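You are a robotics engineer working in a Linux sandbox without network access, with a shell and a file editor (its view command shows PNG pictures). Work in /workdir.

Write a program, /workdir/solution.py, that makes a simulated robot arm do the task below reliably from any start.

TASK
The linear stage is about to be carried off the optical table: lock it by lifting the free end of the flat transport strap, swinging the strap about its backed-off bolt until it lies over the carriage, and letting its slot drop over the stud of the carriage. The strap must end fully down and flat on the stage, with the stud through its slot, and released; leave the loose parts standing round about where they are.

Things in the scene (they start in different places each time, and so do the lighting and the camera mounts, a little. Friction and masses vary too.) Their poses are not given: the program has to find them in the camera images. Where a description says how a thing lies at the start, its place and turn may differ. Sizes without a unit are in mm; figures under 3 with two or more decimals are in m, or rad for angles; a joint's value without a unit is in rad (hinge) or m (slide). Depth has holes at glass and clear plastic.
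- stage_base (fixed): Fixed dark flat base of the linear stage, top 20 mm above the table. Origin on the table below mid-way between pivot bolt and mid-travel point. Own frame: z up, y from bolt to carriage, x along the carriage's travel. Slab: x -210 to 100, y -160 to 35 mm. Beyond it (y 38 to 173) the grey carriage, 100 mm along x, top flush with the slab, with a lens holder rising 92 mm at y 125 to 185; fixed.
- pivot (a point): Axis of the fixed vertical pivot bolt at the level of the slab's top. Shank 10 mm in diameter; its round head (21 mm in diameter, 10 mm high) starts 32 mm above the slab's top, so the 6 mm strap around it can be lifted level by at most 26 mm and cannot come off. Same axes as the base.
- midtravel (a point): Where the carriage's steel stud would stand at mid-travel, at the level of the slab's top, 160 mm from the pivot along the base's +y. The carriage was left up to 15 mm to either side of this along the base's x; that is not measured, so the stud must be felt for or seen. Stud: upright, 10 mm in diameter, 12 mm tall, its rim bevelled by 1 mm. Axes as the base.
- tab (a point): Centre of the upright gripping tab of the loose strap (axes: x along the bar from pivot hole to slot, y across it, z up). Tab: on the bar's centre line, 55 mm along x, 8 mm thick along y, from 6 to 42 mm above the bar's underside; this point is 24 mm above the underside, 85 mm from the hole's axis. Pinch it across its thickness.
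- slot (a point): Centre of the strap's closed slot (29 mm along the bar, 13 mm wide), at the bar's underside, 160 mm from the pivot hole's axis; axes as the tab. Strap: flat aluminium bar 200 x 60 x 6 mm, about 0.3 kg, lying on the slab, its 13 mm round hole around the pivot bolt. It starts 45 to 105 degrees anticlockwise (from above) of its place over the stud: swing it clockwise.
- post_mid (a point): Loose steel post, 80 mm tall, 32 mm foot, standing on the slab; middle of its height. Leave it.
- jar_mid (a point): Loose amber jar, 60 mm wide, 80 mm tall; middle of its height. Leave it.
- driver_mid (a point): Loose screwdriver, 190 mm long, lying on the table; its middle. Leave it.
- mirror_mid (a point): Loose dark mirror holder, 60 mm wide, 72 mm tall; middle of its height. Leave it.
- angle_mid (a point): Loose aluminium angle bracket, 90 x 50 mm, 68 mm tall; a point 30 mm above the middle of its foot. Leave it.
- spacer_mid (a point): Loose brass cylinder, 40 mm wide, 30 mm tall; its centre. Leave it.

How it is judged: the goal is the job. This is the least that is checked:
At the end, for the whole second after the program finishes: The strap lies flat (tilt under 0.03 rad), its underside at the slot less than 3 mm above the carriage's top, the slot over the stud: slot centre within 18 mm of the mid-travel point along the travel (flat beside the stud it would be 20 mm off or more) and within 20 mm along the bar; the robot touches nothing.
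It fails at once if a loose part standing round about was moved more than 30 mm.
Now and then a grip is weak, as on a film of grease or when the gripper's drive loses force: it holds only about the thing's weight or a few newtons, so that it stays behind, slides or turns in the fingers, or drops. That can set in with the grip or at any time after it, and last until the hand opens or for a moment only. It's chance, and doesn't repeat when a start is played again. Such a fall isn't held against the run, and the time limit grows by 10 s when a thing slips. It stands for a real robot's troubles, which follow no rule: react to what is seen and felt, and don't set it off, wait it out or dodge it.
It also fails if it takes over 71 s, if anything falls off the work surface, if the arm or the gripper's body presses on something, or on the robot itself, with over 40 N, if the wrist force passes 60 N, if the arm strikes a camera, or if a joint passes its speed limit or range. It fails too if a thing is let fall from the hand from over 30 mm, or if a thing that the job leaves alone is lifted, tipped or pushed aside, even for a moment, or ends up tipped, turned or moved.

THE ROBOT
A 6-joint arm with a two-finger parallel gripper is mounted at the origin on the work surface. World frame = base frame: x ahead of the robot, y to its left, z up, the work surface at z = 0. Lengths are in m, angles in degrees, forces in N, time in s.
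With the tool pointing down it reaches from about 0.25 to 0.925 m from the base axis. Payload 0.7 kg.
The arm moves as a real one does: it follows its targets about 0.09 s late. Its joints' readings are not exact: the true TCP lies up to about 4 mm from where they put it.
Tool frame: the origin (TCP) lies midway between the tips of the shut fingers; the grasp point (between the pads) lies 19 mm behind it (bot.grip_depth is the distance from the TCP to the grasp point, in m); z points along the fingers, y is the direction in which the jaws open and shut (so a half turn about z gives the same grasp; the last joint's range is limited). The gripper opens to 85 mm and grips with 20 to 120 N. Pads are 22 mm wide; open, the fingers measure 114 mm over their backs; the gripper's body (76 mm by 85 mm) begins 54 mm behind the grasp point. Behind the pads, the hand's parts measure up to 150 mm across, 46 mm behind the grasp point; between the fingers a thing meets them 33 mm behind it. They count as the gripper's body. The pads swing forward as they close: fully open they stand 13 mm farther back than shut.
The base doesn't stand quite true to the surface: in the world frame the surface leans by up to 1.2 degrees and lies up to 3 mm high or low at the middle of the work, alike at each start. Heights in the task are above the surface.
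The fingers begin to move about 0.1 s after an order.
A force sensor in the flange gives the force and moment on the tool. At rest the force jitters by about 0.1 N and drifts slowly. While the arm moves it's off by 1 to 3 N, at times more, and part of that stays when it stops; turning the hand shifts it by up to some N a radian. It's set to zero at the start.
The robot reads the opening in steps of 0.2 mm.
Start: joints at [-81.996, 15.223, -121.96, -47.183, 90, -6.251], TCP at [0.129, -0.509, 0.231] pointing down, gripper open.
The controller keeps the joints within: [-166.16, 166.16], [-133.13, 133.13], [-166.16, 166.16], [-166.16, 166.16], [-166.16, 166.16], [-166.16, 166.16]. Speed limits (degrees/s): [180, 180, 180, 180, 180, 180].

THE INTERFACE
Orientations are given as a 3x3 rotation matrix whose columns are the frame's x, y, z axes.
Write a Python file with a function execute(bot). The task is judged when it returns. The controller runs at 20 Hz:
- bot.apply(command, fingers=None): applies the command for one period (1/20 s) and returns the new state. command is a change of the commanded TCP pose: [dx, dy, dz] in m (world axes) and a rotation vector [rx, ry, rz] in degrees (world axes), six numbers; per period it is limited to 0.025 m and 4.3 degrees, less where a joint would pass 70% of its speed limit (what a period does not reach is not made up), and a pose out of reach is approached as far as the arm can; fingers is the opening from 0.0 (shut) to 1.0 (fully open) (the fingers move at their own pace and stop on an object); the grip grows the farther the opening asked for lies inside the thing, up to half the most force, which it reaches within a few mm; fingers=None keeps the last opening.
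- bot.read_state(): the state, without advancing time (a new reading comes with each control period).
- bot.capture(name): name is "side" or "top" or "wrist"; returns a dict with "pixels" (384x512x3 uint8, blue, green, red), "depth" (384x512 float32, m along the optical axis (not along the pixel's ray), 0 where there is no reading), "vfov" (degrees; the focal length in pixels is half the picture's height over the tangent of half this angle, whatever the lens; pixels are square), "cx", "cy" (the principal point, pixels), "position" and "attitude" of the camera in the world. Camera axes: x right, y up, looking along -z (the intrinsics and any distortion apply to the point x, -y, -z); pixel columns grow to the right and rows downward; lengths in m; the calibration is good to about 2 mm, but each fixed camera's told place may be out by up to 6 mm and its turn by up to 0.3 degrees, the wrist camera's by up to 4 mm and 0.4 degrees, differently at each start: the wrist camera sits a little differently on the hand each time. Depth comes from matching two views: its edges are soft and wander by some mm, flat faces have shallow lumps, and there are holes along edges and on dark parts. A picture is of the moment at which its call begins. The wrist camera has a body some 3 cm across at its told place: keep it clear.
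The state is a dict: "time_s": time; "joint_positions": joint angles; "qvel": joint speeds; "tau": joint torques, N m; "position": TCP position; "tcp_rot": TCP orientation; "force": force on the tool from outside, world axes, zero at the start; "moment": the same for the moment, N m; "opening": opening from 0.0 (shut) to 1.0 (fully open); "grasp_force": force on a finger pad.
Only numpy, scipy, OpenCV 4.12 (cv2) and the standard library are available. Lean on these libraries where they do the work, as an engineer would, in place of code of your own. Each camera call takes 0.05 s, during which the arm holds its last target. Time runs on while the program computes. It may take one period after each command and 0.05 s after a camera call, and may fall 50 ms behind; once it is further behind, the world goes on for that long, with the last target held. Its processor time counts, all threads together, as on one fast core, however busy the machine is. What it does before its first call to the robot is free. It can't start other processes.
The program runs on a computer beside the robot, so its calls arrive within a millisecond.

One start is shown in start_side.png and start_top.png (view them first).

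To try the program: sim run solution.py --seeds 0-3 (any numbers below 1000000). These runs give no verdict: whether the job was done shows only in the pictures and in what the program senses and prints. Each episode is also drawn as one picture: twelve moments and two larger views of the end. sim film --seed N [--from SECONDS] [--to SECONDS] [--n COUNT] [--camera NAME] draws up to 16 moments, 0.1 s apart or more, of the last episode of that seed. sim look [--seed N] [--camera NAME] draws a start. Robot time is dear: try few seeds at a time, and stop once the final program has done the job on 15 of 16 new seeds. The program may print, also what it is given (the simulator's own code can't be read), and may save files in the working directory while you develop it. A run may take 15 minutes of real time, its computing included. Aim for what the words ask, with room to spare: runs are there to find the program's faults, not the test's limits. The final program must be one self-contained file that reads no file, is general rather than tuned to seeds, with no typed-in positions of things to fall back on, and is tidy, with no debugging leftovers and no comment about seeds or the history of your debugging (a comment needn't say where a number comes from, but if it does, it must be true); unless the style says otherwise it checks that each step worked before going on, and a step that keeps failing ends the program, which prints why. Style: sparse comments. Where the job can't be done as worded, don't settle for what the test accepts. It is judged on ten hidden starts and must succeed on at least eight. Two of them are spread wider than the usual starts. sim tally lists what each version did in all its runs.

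View /workdir/start_side.png

View /workdir/start_top.png

```bash
cd /workdir; ls -la; sim --help; sim run --help; sim look --help; sim film --help; nproc; python3 -c "import matplotlib; print('mpl')"
```

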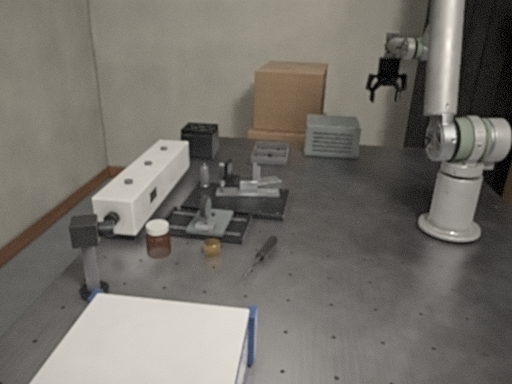

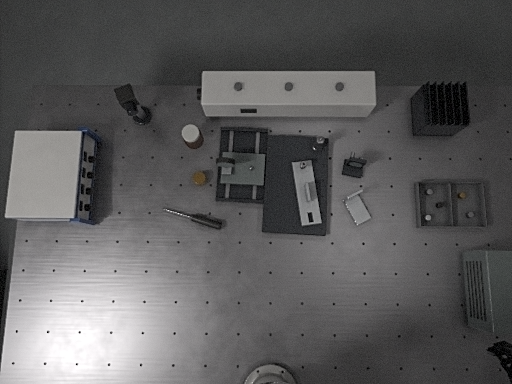

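```text
total 548
drwxr-xr-x  3 agent agent   4096 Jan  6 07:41 .
drwxr-xr-x 23 root  root    4096 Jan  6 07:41 ..
drwxr-xr-x  2 agent agent   4096 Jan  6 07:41 pics
-rw-r--r--  1 agent agent 268876 Jan  1  1970 start_side.png
-rw-r--r--  1 agent agent 277955 Jan  1  1970 start_top.png
usage: sim [-h] {run,look,film,tally} ...

positional arguments:
  {run,look,film,tally}

options:
  -h, --help            show this help message and exit
usage: sim run [-h] [--seeds SEEDS] [--film] program

positional arguments:
  program

options:
  -h, --help     show this help message and exit
  --seeds SEEDS
  --film
usage: sim look [-h] [--seed SEED] [--camera CAMERA]

options:
  -h, --help       show this help message and exit
  --seed SEED
  --camera CAMERA
usage: sim film [-h] [--seed SEED] [--from START] [--to STOP] [--n N]
                [--camera CAMERA]

options:
  -h, --help       show this help message and exit
  --seed SEED
  --from START
  --to STOP
  --n N
  --camera CAMERA
4
Traceback (most recent call last):
  File "<string>", line 1, in <module>
    import matplotlib; print('mpl')
    ^^^^^^^^^^^^^^^^^
ModuleNotFoundError: No module named 'matplotlib'
```

```bash
cd /workdir; python3 -c "
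import cv2
a=cv2.imread('start_top.png');print(a.shape)
b=cv2.imread('start_side.png')
a=cv2.resize(a[100:260,180:390],None,fx=5,fy=5,interpolation=cv2.INTER_CUBIC)
b=cv2.resize(b[130:290,120:330],None,fx=5,fy=5,interpolation=cv2.INTER_CUBIC)
import numpy as np
cv2.imwrite('z.png',np.vstack([a,b]))
"; for s in 1 2 3; do sim look --seed $s; done; sim look --seed 1 --camera wrist; ls pics; sim tally
```

View /workdir/z.png

```text
(384, 512, 3)
picture: /workdir/pics/look_1.png
picture: /workdir/pics/look_2.png
picture: /workdir/pics/look_3.png
picture: /workdir/pics/look_4.png
look_1.png
look_2.png
look_3.png
look_4.png
no runs yet
```

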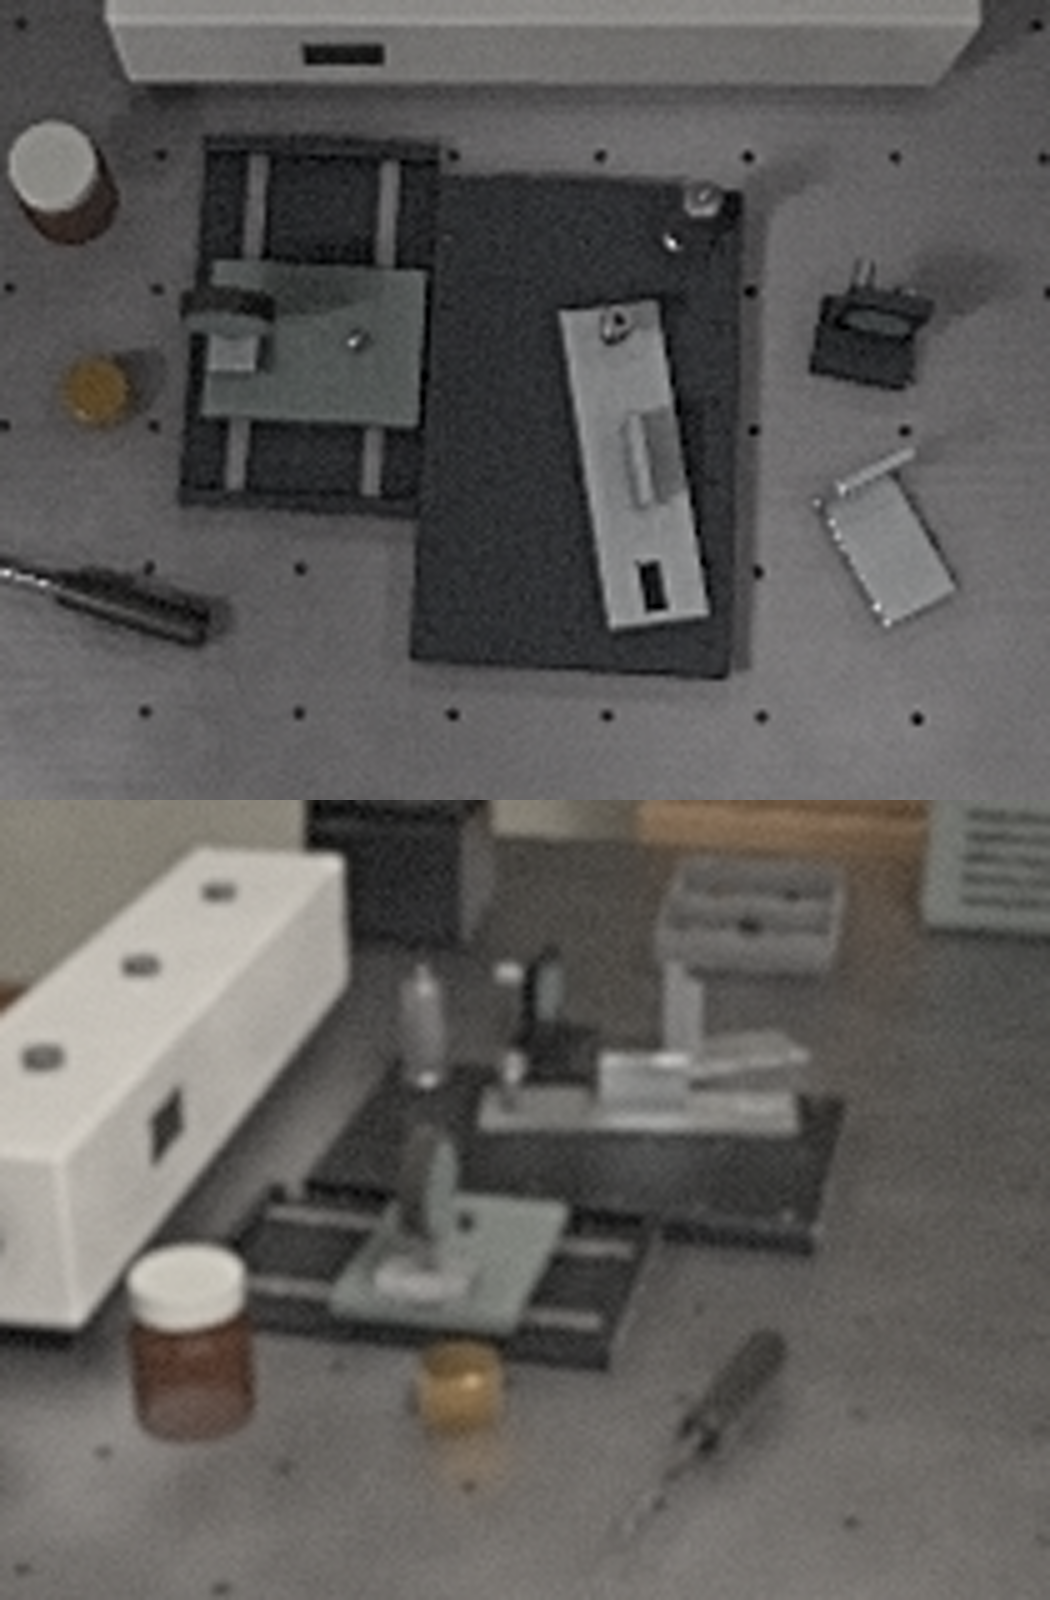

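View /workdir/pics/look_1.png

View /workdir/pics/look_2.png

View /workdir/pics/look_3.png

View /workdir/pics/look_4.png

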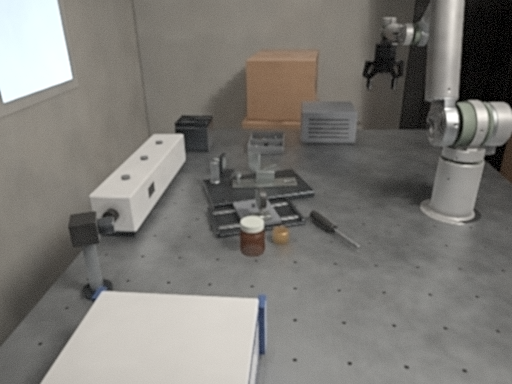

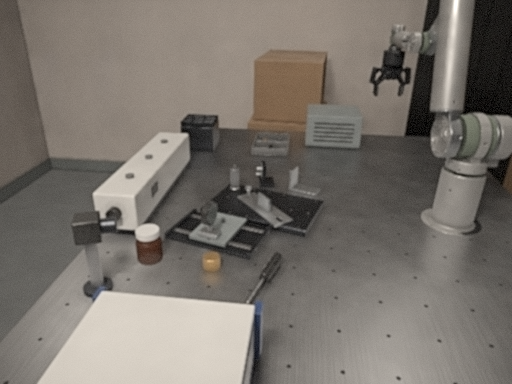

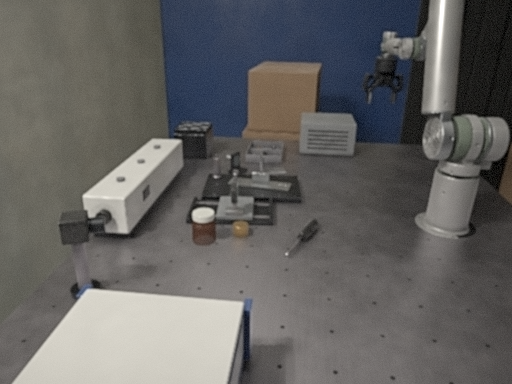

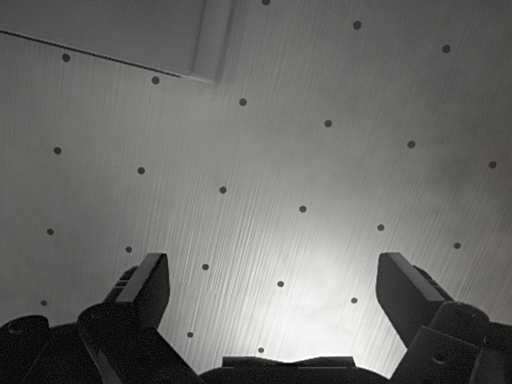

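```bash
cd /workdir; mkdir -p data; cat > probe0.py <<'E'
import numpy as np, pickle, time
def execute(bot):
    s=bot.read_state(); print(s)
    d={n:bot.capture(n) for n in ('top','side','wrist')}
    for n,c in d.items():
        print(n,{k:v for k,v in c.items() if k not in('pixels','depth')})
    R=np.array(s['tcp_rot']);p=np.array(s['position'])
    print(R.T@(np.array(d['wrist']['position'])-p), R.T@np.array(d['wrist']['attitude']))
    print([a for a in dir(bot) if not a.startswith('_')], bot.grip_depth)
    pickle.dump(d,open('data/p0.pkl','wb'))
E
sim run probe0.py --seeds 0
```

```text
seed 0: ran (1.45 s)
  peaks (forces smoothed over 0.04 s; joint_speed as a share of its limit): {'wrist_N': 0.01, 'joint_speed': 0.0}
  printed:
    {'time_s': 0.0, 'joint_positions': array([ -81.99669318,   15.25282859, -121.98625137,  -47.16228116,
             89.99979486,   -6.25116697]), 'qvel': array([ 0.08820942, -0.04693956, -0.17568303,  0.00531233, -0.13847392,
           -0.01452358]), 'tau': array([ 3.33445060e-01, -1.68067582e+01,  1.13528088e+01, -2.53193671e+00,
            1.10181283e-02,  8.17590121e-03]), 'position': array([ 0.12921926, -0.5085205 ,  0.23079001]), 'tcp_rot': array([[ 2.46228848e-01, -9.69211699e-01, -1.90168627e-04],
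           [-9.69210802e-01, -2.46228880e-01,  1.32683767e-03],
           [-1.33281161e-03, -1.42392224e-04, -9.99999102e-01]]), 'force': array([0., 0., 0.]), 'moment': array([-4.96448958e-05, -6.98519544e-04,  4.22541737e-04]), 'grasp_force': 0.0, 'opening': 1.0003747072599531}
    top {'vfov': 52.98313176129208, 'cx': 254.28918745128883, 'cy': 195.6959450554727, 'position': array([0.39321287, 0.03863547, 1.19405938]), 'attitude': array([[-0.00723022,  0.988885  , -0.14850652],
           [-0.99994855, -0.00609322,  0.00810981],
           [ 0.00711478,  0.14855751,  0.98887818]])}
    side {'vfov': 49.48781690511934, 'cx': 248.74880444890732, 'cy': 190.05703518783545, 'position': array([0.45214467, 1.07519062, 0.52523898]), 'attitude': array([[-0.99173896,  0.08253805, -0.09819014],
           [-0.12309358, -0.39706386,  0.90949891],
           [ 0.03608051,  0.91407208,  0.4039436 ]])}
    wrist {'vfov': 57.91803660852305, 'cx': 252.76081587720228, 'cy': 193.76896499329655, 'position': array([ 0.15572831, -0.57129032,  0.37290469]), 'attitude': array([[-9.69600956e-01,  2.35656114e-01,  6.58800543e-02],
           [-2.44691405e-01, -9.33445493e-01, -2.62308269e-01],
           [-3.19107614e-04, -2.70454632e-01,  9.62732668e-01]])}
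    [ 0.06717506 -0.01025738 -0.14220287] [[-1.58574795e-03  9.63091253e-01  2.69170437e-01]
     [ 9.99998727e-01  1.47908621e-03  5.99066303e-04]
     [ 1.78829235e-04  2.69171044e-01 -9.63092372e-01]]
    ['PlanningError', 'apply', 'capture', 'grip_depth', 'read_state'] 0.0187
1 run
```

```bash
cd /workdir; cat > probe1.py <<'E'
import numpy as np, pickle, time, os
from scipy.spatial.transform import Rotation as Rot
def down(yaw):
    c,s=np.cos(yaw),np.sin(yaw)
    return np.array([[c,s,0],[s,-c,0],[0,0,-1.]])
def execute(bot):
    s=bot.read_state()
    P=np.array(s['position']);R=np.array(s['tcp_rot'])
    d={n:bot.capture(n) for n in ('top','side')}
    def go(p,r,T):
        nonlocal P,R
        n=int(T*20);p0=P.copy();R0=R.copy();w=Rot.from_matrix(r@R0.T).as_rotvec()
        for i in range(1,n+1):
            u=i/n;u=u*u*(3-2*u)
            pn=p0+(np.array(p)-p0)*u;Rn=Rot.from_rotvec(w*u).as_matrix()@R0
            bot.apply(np.r_[pn-P,Rot.from_matrix(Rn@R.T).as_rotvec(degrees=True)]);P,R=pn,Rn
        for i in range(8): s=bot.apply(np.zeros(6))
        print(np.round(s['position']-P,4),np.round(s['joint_positions'],1),np.round(s['force'],2),s['time_s'])
        return s
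    for i,(p,y,T) in enumerate([((.52,-.03,.23),0,3),((.52,-.03,.16),0,1),((.55,0.0,.16),-90,2.5)]):
        s=go(p,down(np.radians(y)),T)
        d['w%d'%i]=bot.capture('wrist');d['s%d'%i]=s
    k=len([f for f in os.listdir('data') if f.startswith('p1')])
    pickle.dump(d,open('data/p1_%d_%d.pkl'%(k,int(d['top']['position'][0]*1e5)),'wb'))
E
sim run probe1.py --seeds 0-3; ls data
cat > util.py <<'E'
import numpy as np, cv2, pickle, glob
def cloud(c):
    f=192/np.tan(np.radians(c['vfov'])/2)
    v,u=np.mgrid[:384,:512]
    d=c['depth']
    P=np.stack([(u-c['cx'])/f*d,-(v-c['cy'])/f*d,-d],-1)@np.array(c['attitude']).T+c['position']
    return P,d>0
def hmap(c,lo=-.005,hi=.07):
    P,ok=cloud(c)
    im=cv2.applyColorMap(np.clip((P[...,2]-lo)/(hi-lo)*255,0,255).astype(np.uint8),cv2.COLORMAP_TURBO);im[~ok]=0
    return im
E
python3 -c "
from util import *
rows=[];r2=[]
for f in sorted(glob.glob('data/p1*')):
    d=pickle.load(open(f,'rb'))
    z=lambda a:cv2.resize(a[80:272,140:396],None,fx=2,fy=2)
    rows.append(np.hstack([z(d['top']['pixels']),z(hmap(d['top'])),d['w0']['pixels'],hmap(d['w0'])]))
    r2.append(np.hstack([d['w1']['pixels'],hmap(d['w1']),d['w2']['pixels'],hmap(d['w2'])]))
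cv2.imwrite('z.png',np.vstack(rows));cv2.imwrite('z2.png',np.vstack(r2))
"
```

View /workdir/z.png

View /workdir/z2.png

```text
seed 0: ran (9.25 s)
  peaks (forces smoothed over 0.04 s; joint_speed as a share of its limit): {'wrist_N': 0.71, 'joint_speed': 0.3}
  printed:
    [-0.     -0.0003  0.0006] [  -9.6   14.9 -122.7  -47.7   90.    -9.6] [-8.75 -4.21 -0.09] 3.5
    [ 0.0002 -0.0003  0.0003] [  -9.6   23.6 -127.5  -61.2   90.    -9.6] [-8.56 -3.65  0.05] 4.95
    [-0.0002 -0.0003  0.0004] [  -6.    25.8 -122.8  -58.6   89.9   84. ] [ 1.66  0.29 -0.52] 7.9
seed 1: ran (9.25 s)
  peaks (forces smoothed over 0.04 s; joint_speed as a share of its limit): {'wrist_N': 0.71, 'joint_speed': 0.3}
  printed:
    [-0.     -0.0003  0.0006] [  -9.6   14.9 -122.7  -47.7   90.    -9.6] [ 1.61  6.39 -0.1 ] 3.5
    [ 0.0002 -0.0003  0.0003] [  -9.6   23.6 -127.5  -61.2   90.    -9.6] [1.64 6.17 0.76] 4.95
    [-0.0002 -0.0003  0.0004] [  -6.    25.8 -122.8  -58.6   89.9   84. ] [-0.76 -0.5   0.25] 7.9
seed 2: ran (9.25 s)
  peaks (forces smoothed over 0.04 s; joint_speed as a share of its limit): {'wrist_N': 0.71, 'joint_speed': 0.3}
  printed:
    [-0.     -0.0003  0.0006] [  -9.6   14.9 -122.7  -47.7   90.    -9.6] [-0.06  1.14  0.47] 3.5
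    [ 0.0002 -0.0003  0.0003] [  -9.6   23.6 -127.5  -61.2   90.    -9.6] [0.03 1.98 0.47] 4.95
    [-0.0002 -0.0003  0.0004] [  -6.    25.8 -122.8  -58.6   89.9   84. ] [-1.25 -1.03 -0.76] 7.9
seed 3: ran (9.25 s)
  peaks (forces smoothed over 0.04 s; joint_speed as a share of its limit): {'wrist_N': 0.71, 'joint_speed': 0.3}
  printed:
    [-0.     -0.0003  0.0006] [  -9.6   14.9 -122.7  -47.7   90.    -9.6] [-2.21 -0.97 -0.85] 3.5
    [ 0.0002 -0.0003  0.0003] [  -9.6   23.6 -127.5  -61.2   90.    -9.6] [-2.47  0.48 -0.03] 4.95
    [-0.0002 -0.0003  0.0004] [  -6.    25.8 -122.8  -58.6   89.9   84. ] [-0.25 -0.75 -0.66] 7.9
seed 0 drawn, picture: /workdir/pics/film_5_0.png
seed 1 drawn, picture: /workdir/pics/film_5_1.png
seed 2 drawn, picture: /workdir/pics/film_5_2.png
seed 3 drawn, picture: /workdir/pics/film_5_3.png
4 run
p0.pkl
p1_0_39321.pkl
p1_1_37607.pkl
p1_2_38759.pkl
p1_3_40064.pkl
```

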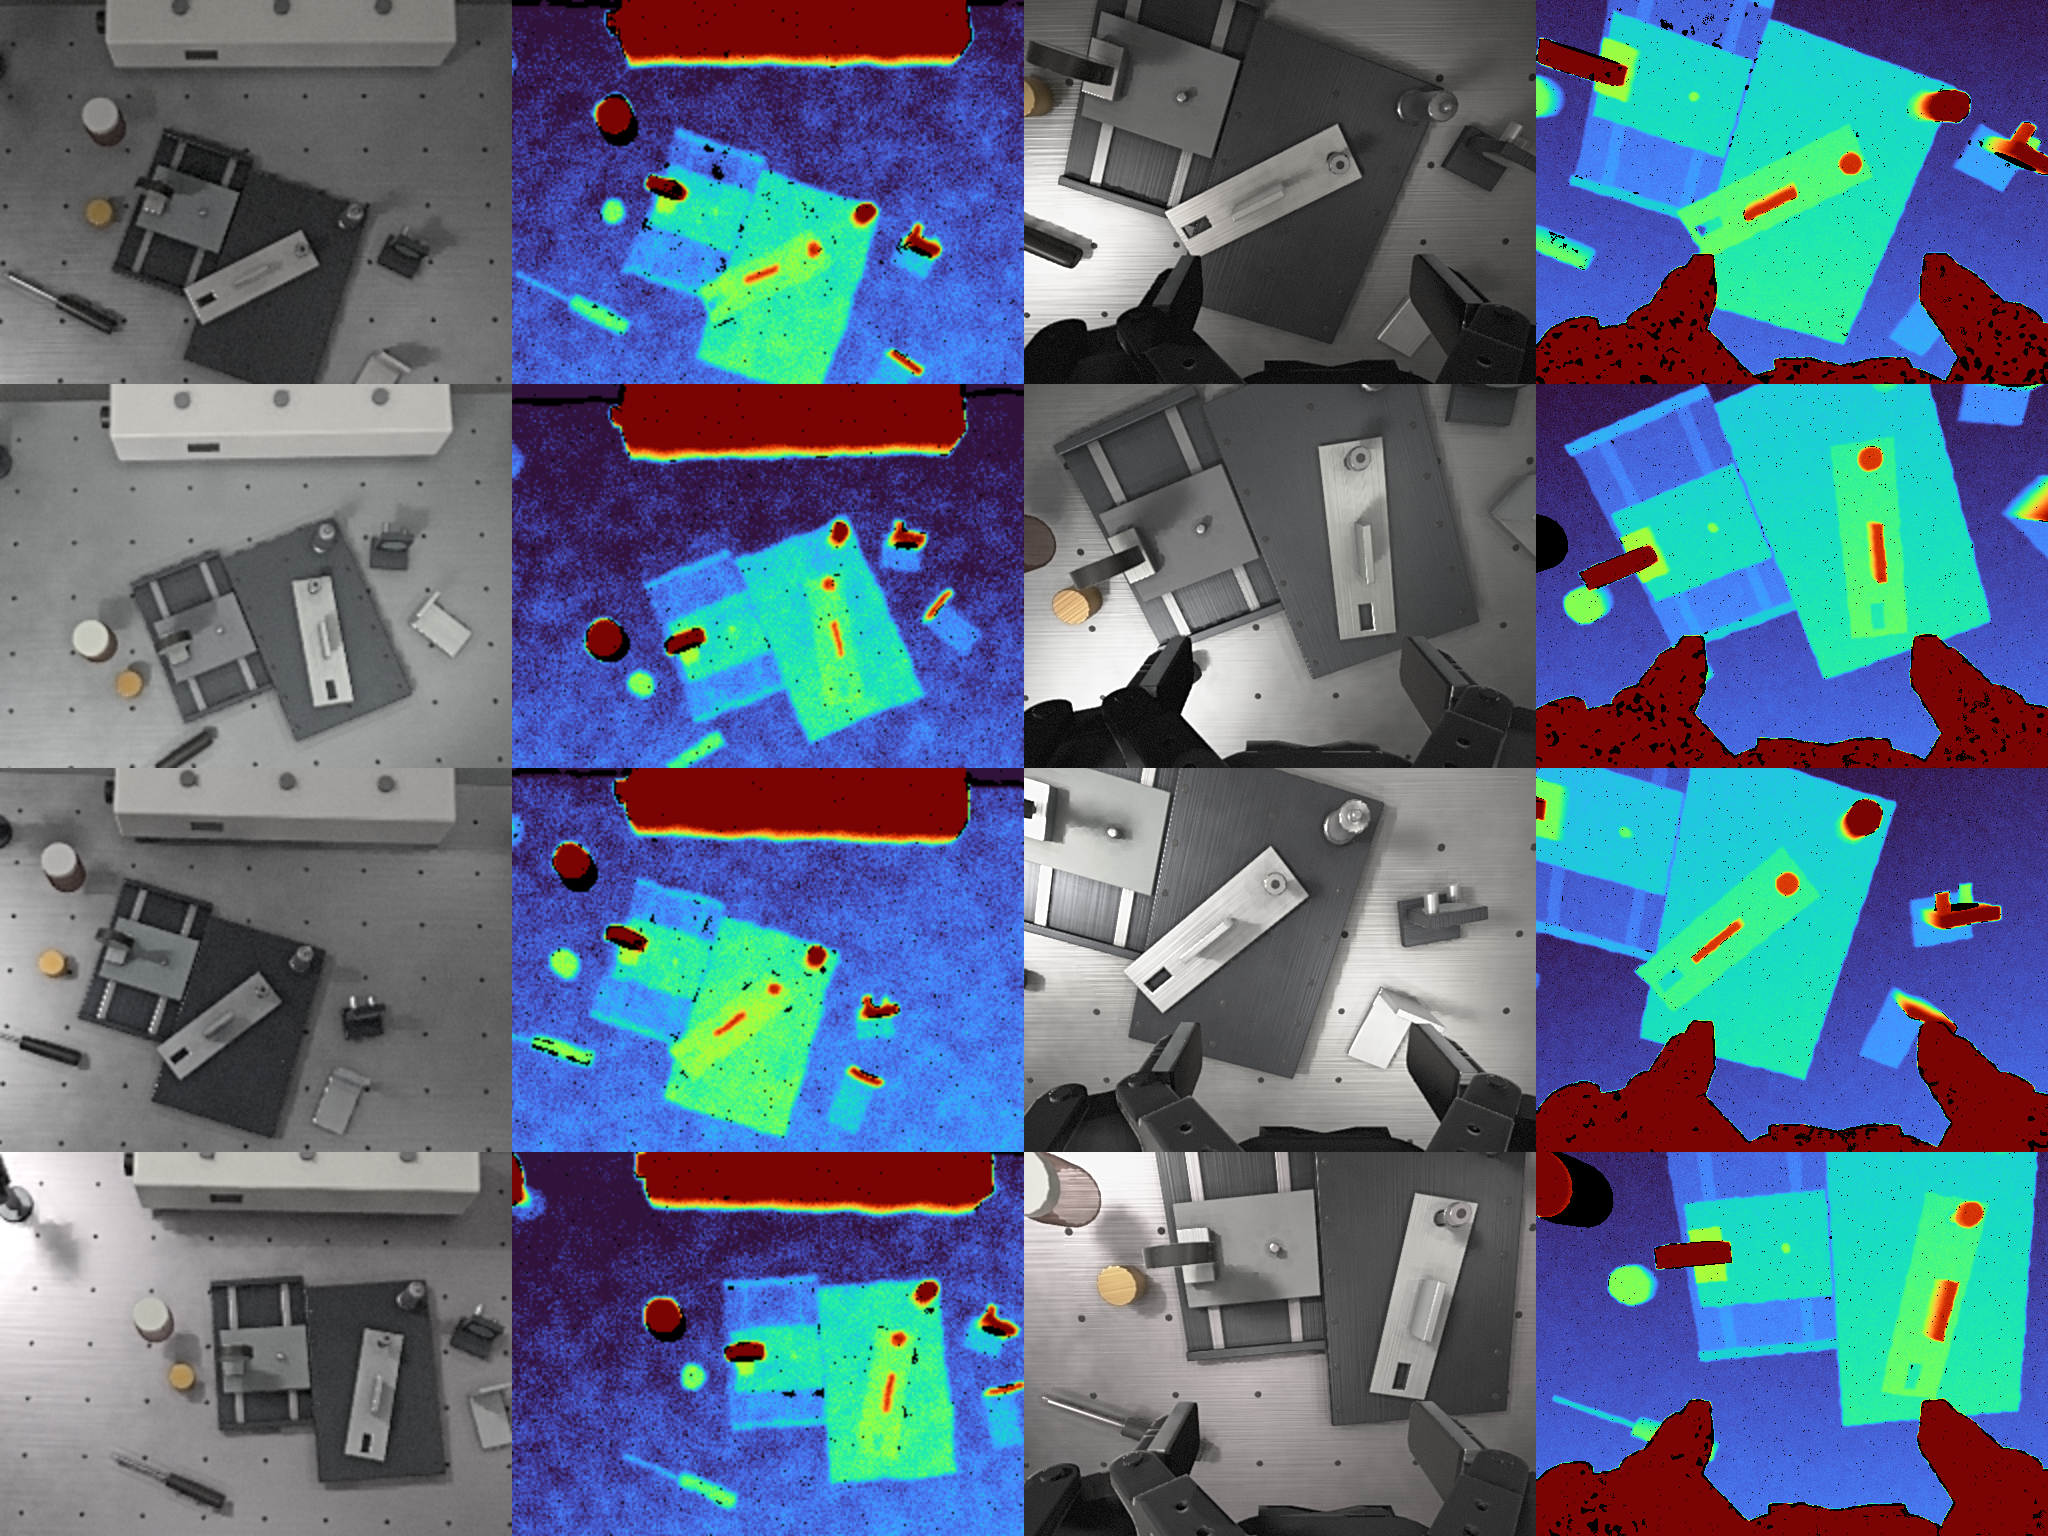

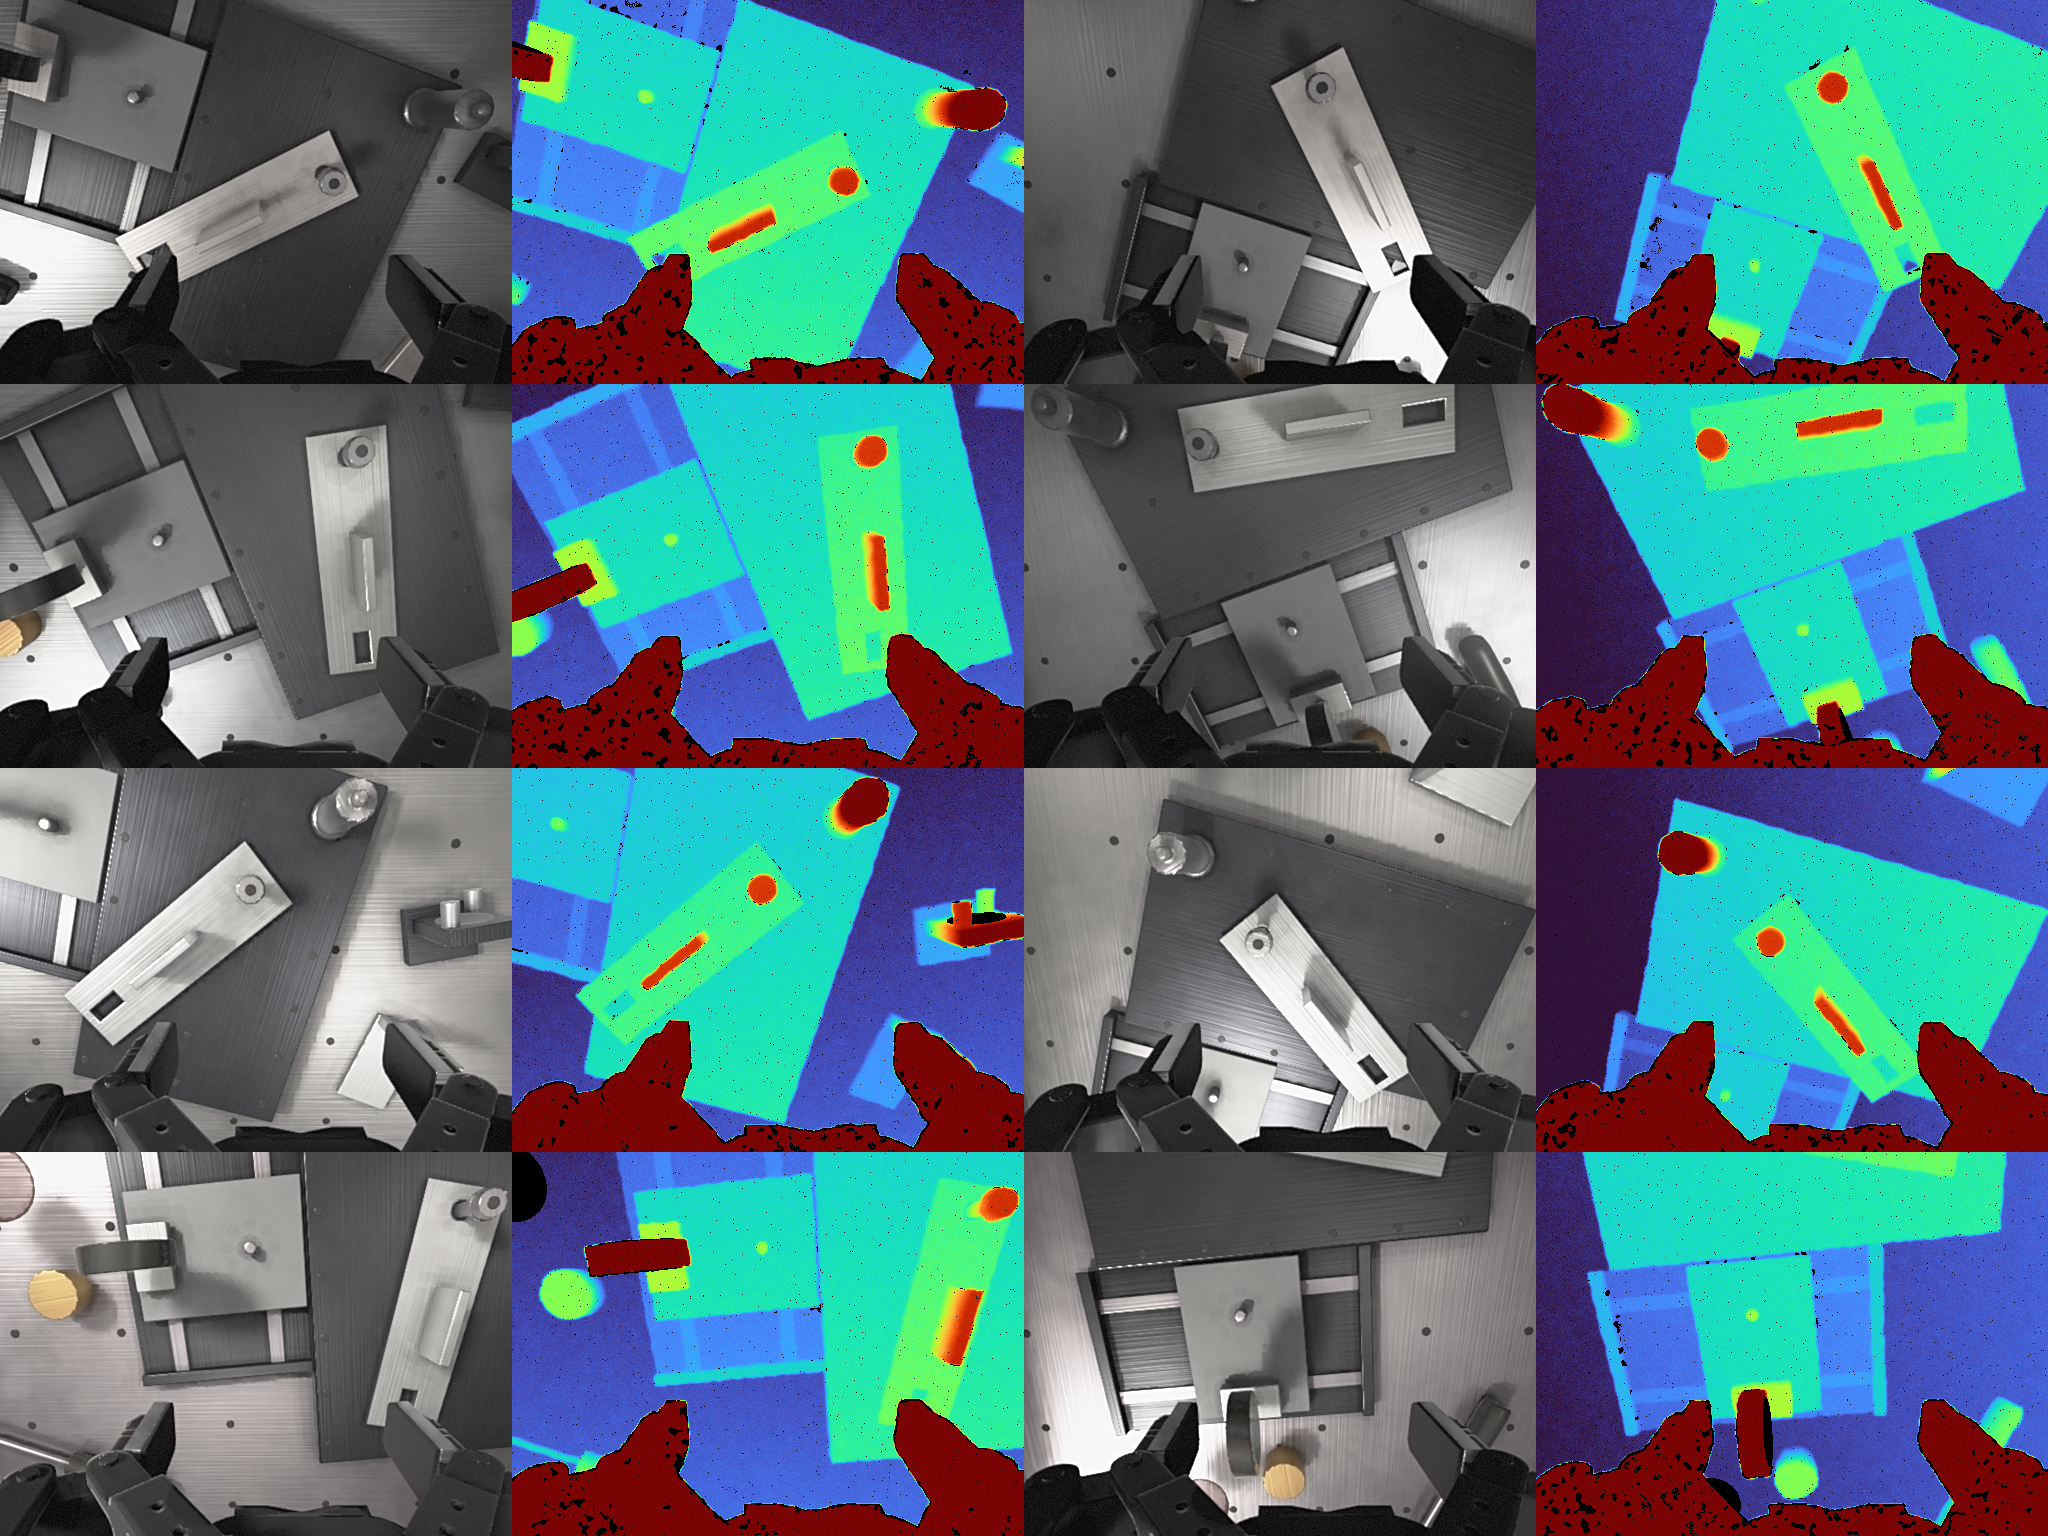

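```bash
cd /workdir; cat > perc.py <<'E'
import cv2
import numpy as np
from scipy import ndimage
from scipy.spatial.transform import Rotation

SLAB_TOP = 0.020
STUD_REACH = 0.160
STUD_HEIGHT = 0.012
HEAD_TOP = 0.042
BAR_THICK = 0.006
BAR_MIDDLE = 0.080
TAB_REACH = 0.085
UP = np.array([0.0, 0.0, 1.0])


class Failure(Exception):
    pass


def unit(v):
    return v / np.linalg.norm(v)


class Frame:
    def __init__(self, origin, rot):
        self.origin = np.array(origin, float)
        self.rot = np.array(rot, float)

    @classmethod
    def facing(cls, origin, ahead, up):
        y = unit(np.cross(up, ahead))
        return cls(origin, np.column_stack([np.cross(y, unit(up)), y, unit(up)]))

    def local(self, points):
        return (points - self.origin) @ self.rot

    def world(self, points):
        return np.asarray(points) @ self.rot.T + self.origin

    def moved(self, shift=(0, 0, 0), turn=0.0):
        return Frame(self.world(shift), self.rot @ Rotation.from_rotvec(UP * turn).as_matrix())


class Cloud:
    def __init__(self, shot, stride=1):
        depth = shot["depth"][::stride, ::stride]
        rows, cols = shot["depth"].shape
        focal = rows / 2 / np.tan(np.radians(shot["vfov"]) / 2)
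        v, u = np.mgrid[:rows:stride, :cols:stride]
        depth = np.where(depth > 0, depth, cv2.medianBlur(np.ascontiguousarray(depth), 3))
        rays = np.dstack([(u - shot["cx"]) / focal, (shot["cy"] - v) / focal, -np.ones(u.shape)])
        self.eye = np.array(shot["position"])
        self.points = (rays * depth[..., None]) @ np.array(shot["attitude"]).T + self.eye
        self.valid = depth > 0

    def coords(self, frame):
        local = frame.local(self.points)
        local[~self.valid] = np.nan
        return np.moveaxis(local, -1, 0)

    def outline(self, mask, frame, height):
        eye = frame.local(self.eye)
        rays = frame.local(self.points[mask]) - eye
        return (eye + rays * ((height - eye[2]) / rays[:, 2:]))[:, :2]


def level(frame, points, bands, height=0.0):
    local = frame.local(points)
    local = local[:: max(1, len(local) // 6000)]
    if len(local) < 50:
        raise Failure("too few depth points on a face")
    design = np.column_stack([local[:, :2], np.ones(len(local))])
    fit = np.array([0.0, 0.0, np.median(local[:, 2])])
    for band in bands:
        near = np.abs(design @ fit - local[:, 2]) < band
        if near.sum() < 50:
            raise Failure("no flat face")
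        fit = np.linalg.lstsq(design[near], local[near, 2], rcond=None)[0]
    return Frame.facing(frame.world([0, 0, fit[2] - height]), frame.rot @ [1, 0, fit[0]], frame.rot @ [-fit[0], -fit[1], 1])


def largest_blob(mask, what, least):
    labels, count = ndimage.label(mask)
    sizes = np.bincount(labels.ravel(), minlength=2)[1:]
    if sizes.max() < least:
        raise Failure(f"the {what} is not in sight")
    return ndimage.binary_fill_holes(labels == sizes.argmax() + 1)


def find_stage(cloud):
    cell, half = 0.005, 60
    frame = Frame([0.55, 0, 0], np.eye(3))
    x, y, z = cloud.coords(frame)
    table = level(frame, cloud.points[(abs(x) < 0.35) & (abs(y) < 0.5) & (abs(z) < 0.02)], (0.01, 0.006, 0.004))
    x, y, z = cloud.coords(table)
    edges = np.arange(-0.7, 0.7, cell)
    seen = np.isfinite(z)
    slab = seen & (z > 0.013) & (z < 0.034)
    count = np.histogram2d(y[seen], x[seen], (edges, edges))[0]
    hits = np.histogram2d(y[slab], x[slab], (edges, edges))[0]
    plan = ((2 * hits - count) / np.maximum(count, 1)).astype(np.float32)
    v, u = np.mgrid[-half:half + 1, -half:half + 1] * cell
    best = (-np.inf,)
    for yaw in np.radians(np.arange(0, 360, 3)):
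        bx, by = u * np.cos(yaw) + v * np.sin(yaw), v * np.cos(yaw) - u * np.sin(yaw)
        def box(x0, x1, y0, y1, m=0.0):
            return (bx > x0 - m) & (bx < x1 + m) & (by > y0 - m) & (by < y1 + m)
        body = box(-0.21, 0.1, -0.16, 0.035) | box(-0.035, 0.035, 0.035, 0.12)
        rim = box(-0.21, 0.1, -0.16, 0.035, 0.03) & ~body & ~box(-0.065, 0.065, 0.035, 0.173)
        model = body.astype(np.float32) - rim
        _, score, _, at = cv2.minMaxLoc(cv2.matchTemplate(plan, model, cv2.TM_CCORR))
        best = max(best, (score / np.abs(model).sum(), yaw, at))
    score, yaw, at = best
    print('score', score)
    centre = edges[np.array(at) + half] + cell / 2
    return table.moved([*centre, SLAB_TOP], yaw + np.pi / 2).moved([-STUD_REACH / 2, 0, 0])


def find_pivot(cloud, guess):
    x, y, z = cloud.coords(guess)
    on_slab = (x > -0.07) & (x < 0.105) & (y > -0.09) & (y < 0.2) | (x > 0.13) & (x < 0.195) & (abs(y) < 0.03)
    slab = level(guess, cloud.points[on_slab & (abs(z) < 0.015)], (0.004, 0.003, 0.002, 0.001))
    x, y, z = cloud.coords(slab)
    head = largest_blob((np.hypot(x, y) < 0.04) & (abs(z - HEAD_TOP) < 0.005), "pivot bolt", 100)
    print('  head', head.sum(), np.nanmedian(z[head]).round(4), end=' ')
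    return slab.moved([*cloud.outline(head, slab, HEAD_TOP).mean(0), 0])


def find_stud(cloud, pivot):
    x, y, z = cloud.coords(pivot)
    stud = largest_blob((abs(x - STUD_REACH) < 0.02) & (abs(y) < 0.04) & (z > 0.007) & (z < 0.016), "stud", 20)
    print('stud', stud.sum(), np.nanmax(z[stud]).round(4), end=' ')
    return pivot.world([*cloud.outline(stud, pivot, STUD_HEIGHT).mean(0), 0])


def find_strap(cloud, pivot):
    x, y, z = cloud.coords(pivot)
    bearing = np.arctan2(y, x)
    tab = largest_blob((abs(np.hypot(x, y) - TAB_REACH) < 0.035) & (z > 0.034) & (z < 0.06) & (bearing > -0.6) & (bearing < 2.3), "tab", 100)
    tx, ty = np.nanmean(x[tab]), np.nanmean(y[tab])
    strap = pivot.moved(turn=np.arctan2(ty, tx))
    x, y, z = cloud.coords(strap)
    strap = level(strap, cloud.points[(x > 0.02) & (x < 0.17) & (abs(abs(y) - 0.018) < 0.006) & (z < 0.035)], (0.01, 0.004, 0.002, 0.001), BAR_THICK)
    x, y, z = cloud.coords(strap)
    bar = largest_blob((abs(x - BAR_MIDDLE) < 0.11) & (abs(y) < 0.04) & (z > BAR_THICK / 2) & (z < 0.05), "bar", 2000)
    pts = cloud.outline(bar & cloud.valid, strap, BAR_THICK)
    w = np.abs(np.linalg.norm(cloud.points[bar & cloud.valid] - cloud.eye, axis=1))
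    print('\n  tab', np.hypot(tx, ty).round(4), 'rect', cv2.minAreaRect((pts*1000).astype(np.float32)))
    xs = np.arange(-0.01, 0.171, 0.02)
    print('  mid', [round(500*(pts[abs(pts[:,0]-a)<.005,1].max()+pts[abs(pts[:,0]-a)<.005,1].min()),1) for a in xs if (abs(pts[:,0]-a)<.005).any()])
    print('  ends', [(round(1000*pts[abs(pts[:,1]-a)<.003,0].min(),1),round(1000*pts[abs(pts[:,1]-a)<.003,0].max(),1)) for a in (-.022,-.015,.015,.022)])
    return strap
E
cat > t1.py <<'E'
from util import *
from perc import *
import time
np.set_printoptions(precision=4,suppress=True,linewidth=150,legacy='1.25')
for f in sorted(glob.glob('data/p1*')):
    d=pickle.load(open(f,'rb'))
    t=time.process_time();g=find_stage(Cloud(d['top']));print(f,time.process_time()-t,g.origin,np.degrees(np.arctan2(g.rot[1,0],g.rot[0,0])),g.rot[:,2])
    for k in ('w0','w1','w2'):
        try:
            t=time.process_time()
            c=Cloud(d[k]);p=find_pivot(c,g);s=find_stud(c,p)
            print(k,p.origin,p.rot[:,2],s,p.local(s),np.degrees(np.arctan2(*(s-p.origin)[1::-1])).round(2),end='')
            st=find_strap(c,p);print('  strap',p.local(st.origin),p.rot.T@st.rot[:,2],np.degrees(np.arctan2(st.rot[1,0],st.rot[0,0])),time.process_time()-t)
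        except Exception as e: print(k,repr(e))
E
python3 t1.py
```

```text
score 0.86130124
data/p1_0_39321.pkl 0.212510164 [ 0.5392 -0.0821  0.0222] 69.00625340499684 [0.0179 0.0037 0.9998]
  head 317 0.0419 stud 71 0.0133 w0 [ 0.528  -0.0758  0.0192] [ 0.0201 -0.0026  0.9998] [0.5881 0.0706 0.0184] [ 0.1583 -0.0037  0.    ] 67.68
  tab 0.0832 rect ((82.07422637939453, 0.5976219177246094), (61.64512252807617, 203.52334594726562), 89.7768325805664)
  mid [0.8, 0.7, 0.6, 0.8, 0.4, 0.1, 0.2, 1.0, 0.7, 0.6]
  ends [(-18.6, 180.4), (-19.7, 180.3), (-18.4, 179.5), (-18.0, 183.9)]
  strap [-0.  0.  0.] [0.001  0.0002 1.    ] 117.34447671405272 0.07490844600000002
  head 536 0.0419 stud 161 0.0139 w1 [ 0.5283 -0.0766  0.0196] [ 0.0205 -0.0025  0.9998] [0.5879 0.0701 0.0187] [ 0.1584 -0.003  -0.    ] 67.91
  tab 0.0833 rect ((80.95175170898438, 3.8474483489990234), (200.76048278808594, 68.39085388183594), 0.6342504024505615)
  mid [0.8, 0.9, 0.6, 0.6, 1.1, 0.6, 0.5, 0.6, 3.2, -12.9]
  ends [(-19.1, 180.7), (-18.7, 180.8), (-19.5, 146.6), (-19.2, 149.7)]
  strap [ 0.     -0.      0.0001] [ 0.0009 -0.0002  1.    ] 117.24721532097445 0.06889046299999979
  head 637 0.042 stud 101 0.0133 w2 [ 0.5304 -0.0737  0.0196] [0.0128 0.0019 0.9999] [0.5901 0.0729 0.0186] [ 0.1583 -0.0033 -0.    ] 67.82
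  tab 0.083 rect ((81.90131378173828, 1.1006336212158203), (201.51858520507812, 62.69664001464844), 0.13234925270080566)
  mid [0.2, 0.3, 0.4, 0.5, 0.4, 0.1, 0.4, 0.6, 0.5, 1.3]
  ends [(-18.0, 181.3), (-17.5, 180.9), (-18.5, 167.5), (-18.5, 165.4)]
  strap [-0.  0. -0.] [ 0.0002 -0.0004  1.    ] 117.14838431341734 0.06531558100000012
score 0.8781349
data/p1_1_37607.pkl 0.19361724899999988 [ 0.6065 -0.0872  0.0189] 110.9968396854116 [0.0185 0.0001 0.9998]
  head 380 0.0421 stud 72 0.0132 w0 [ 0.6051 -0.09    0.0174] [0.0211 0.0018 0.9998] [0.5433 0.0551 0.0185] [0.1576 0.0057 0.    ] 113.07
  tab 0.0832 rect ((81.45166015625, 0.8146743774414062), (62.79365921020508, 201.57614135742188), 89.2397232055664)
  mid [1.6, 1.2, 0.8, 1.2, 0.6, 1.0, 0.8, 0.2, 0.1, 0.4]
  ends [(-19.1, 180.3), (-18.5, 181.5), (-19.1, 182.3), (-19.1, 182.3)]
  strap [0.     0.     0.0001] [0.0001 0.0005 1.    ] -171.12113863037507 0.060346765999999885
  head 675 0.042 stud 125 0.0136 w1 [ 0.6055 -0.0904  0.0178] [0.0211 0.0018 0.9998] [0.543  0.0545 0.0188] [0.1577 0.0064 0.    ] 113.33
  tab 0.0841 rect ((83.82122039794922, 0.5618972778320312), (205.3796844482422, 63.50252151489258), 0.5781208872795105)
  mid [0.8, 1.1, 0.4, 0.4, 0.4, 0.8, 0.1, -0.3, 1.5, -9.2]
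  ends [(-18.6, 181.7), (-18.4, 181.6), (-18.0, 159.7), (-18.0, 151.2)]
  strap [-0. -0.  0.] [ 0.0031 -0.0008  1.    ] -171.32365384429843 0.06895802299999998
  head 645 0.0419 stud 110 0.0133 w2 [ 0.6105 -0.0913  0.018 ] [0.0172 0.0017 0.9999] [0.5484 0.0545 0.0188] [0.1584 0.0058 0.    ] 113.09
  tab 0.0849 rect ((80.99370574951172, 0.310882568359375), (61.473358154296875, 201.82403564453125), 89.86308288574219)
  mid [0.8, 0.2, 0.3, 0.8, 0.6, 0.2, -1.4, -2.8, -4.0, -5.5]
  ends [(-18.4, 181.7), (-19.3, 181.8), (-18.4, 181.5), (-19.3, 161.2)]
  strap [0. 0. 0.] [-0.0005  0.0003  1.    ] -171.47061267561318 0.06422657900000006
score 0.8828573
data/p1_2_38759.pkl 0.17687926500000017 [ 0.5831 -0.0235  0.0247] 72.0049812926057 [0.014  0.0049 0.9999]
  head 341 0.0419 stud 103 0.014 w0 [ 0.5708 -0.0186  0.0173] [0.019  0.0063 0.9998] [0.6171 0.1333 0.0155] [ 0.1588  0.0029 -0.    ] 73.04
  tab 0.0834 rect ((82.32478332519531, 0.30461692810058594), (201.41209411621094, 62.318214416503906), 0.26439034938812256)
  mid [0.5, -0.3, 0.1, 0.0, -0.0, 0.0, -0.1, 0.6, 0.9, 0.6]
  ends [(-17.4, 181.1), (-17.5, 180.1), (-18.1, 181.5), (-17.7, 182.9)]
  strap [ 0. -0.  0.] [-0.0005  0.0015  1.    ] 128.54505868044774 0.059225805999999714
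  head 582 0.042 stud 164 0.0138 w1 [ 0.5707 -0.0183  0.0176] [0.0187 0.0065 0.9998] [0.6168 0.1331 0.0158] [0.1582 0.0029 0.    ] 73.05
  tab 0.0844 rect ((81.66374206542969, 0.20540428161621094), (61.16831588745117, 201.58404541015625), 89.9194564819336)
  mid [0.6, 0.1, -0.1, 0.3, 0.0, 0.1, 0.1, 0.1, 0.4, 0.1]
  ends [(-17.7, 181.3), (-18.1, 181.2), (-17.9, 182.3), (-17.6, 181.6)]
  strap [ 0. -0.  0.] [ 0.0014 -0.0008  1.    ] 128.61830258044796 0.06342774900000014
  head 519 0.0419 stud 89 0.0133 w2 [ 0.5729 -0.0142  0.0175] [0.0217 0.0037 0.9998] [0.6192 0.1371 0.0159] [ 0.1582  0.0027 -0.    ] 72.97
  tab 0.084 rect ((82.45379638671875, -0.6706943511962891), (202.43272399902344, 61.884517669677734), 0.24261640012264252)
  mid [-0.7, -0.8, -0.5, -0.4, -0.3, -0.3, -1.0, -0.8, -0.6, 0.4]
  ends [(-18.0, 181.2), (-17.4, 181.5), (-17.4, 182.2), (-17.0, 183.6)]
  strap [ 0. -0.  0.] [ 0.0006 -0.0005  1.    ] 128.75547388929368 0.07084566400000014
score 0.8792902
data/p1_3_40064.pkl 0.19788361300000012 [ 0.6212 -0.1819  0.0216] 96.00794811338896 [0.0172 0.0088 0.9998]
  head 408 0.0418 stud 62 0.0141 w0 [ 0.6149 -0.1736  0.0184] [0.021  0.0004 0.9998] [ 0.5882 -0.0168  0.0189] [0.1588 0.0102 0.    ] 99.67
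  tab 0.0828 rect ((82.1288070678711, 0.5487747192382812), (204.15834045410156, 63.641632080078125), 0.24193260073661804)
  mid [1.0, 0.7, 0.9, 1.3, 0.9, 1.0, 0.3, 0.8, 0.6, 0.2]
  ends [(-19.8, 180.8), (-18.3, 182.1), (-18.9, 180.8), (-18.6, 184.0)]
  strap [ 0.     -0.      0.0001] [0.0034 0.0006 1.    ] 171.5408810632203 0.06519500000000011
  head 756 0.0418 stud 108 0.0136 w1 [ 0.6154 -0.1734  0.0187] [ 0.0212 -0.0001  0.9998] [ 0.5882 -0.0176  0.0193] [ 0.1577  0.0108 -0.    ] 99.91
  tab 0.0836 rect ((82.1724853515625, 1.8117828369140625), (64.74905395507812, 205.1876983642578), 89.20741271972656)
  mid [3.0, 1.3, 1.2, 1.0, 1.3, 1.1, 0.5, 1.0, -0.0, 0.1]
  ends [(-19.0, 181.0), (-18.5, 184.6), (-19.1, 163.8), (-20.2, 166.5)]
  strap [-0.     -0.      0.0001] [-0.0003  0.0009  1.    ] 171.76433007949612 0.07086888500000033
w2 Failure('the pivot bolt is not in sight')
```

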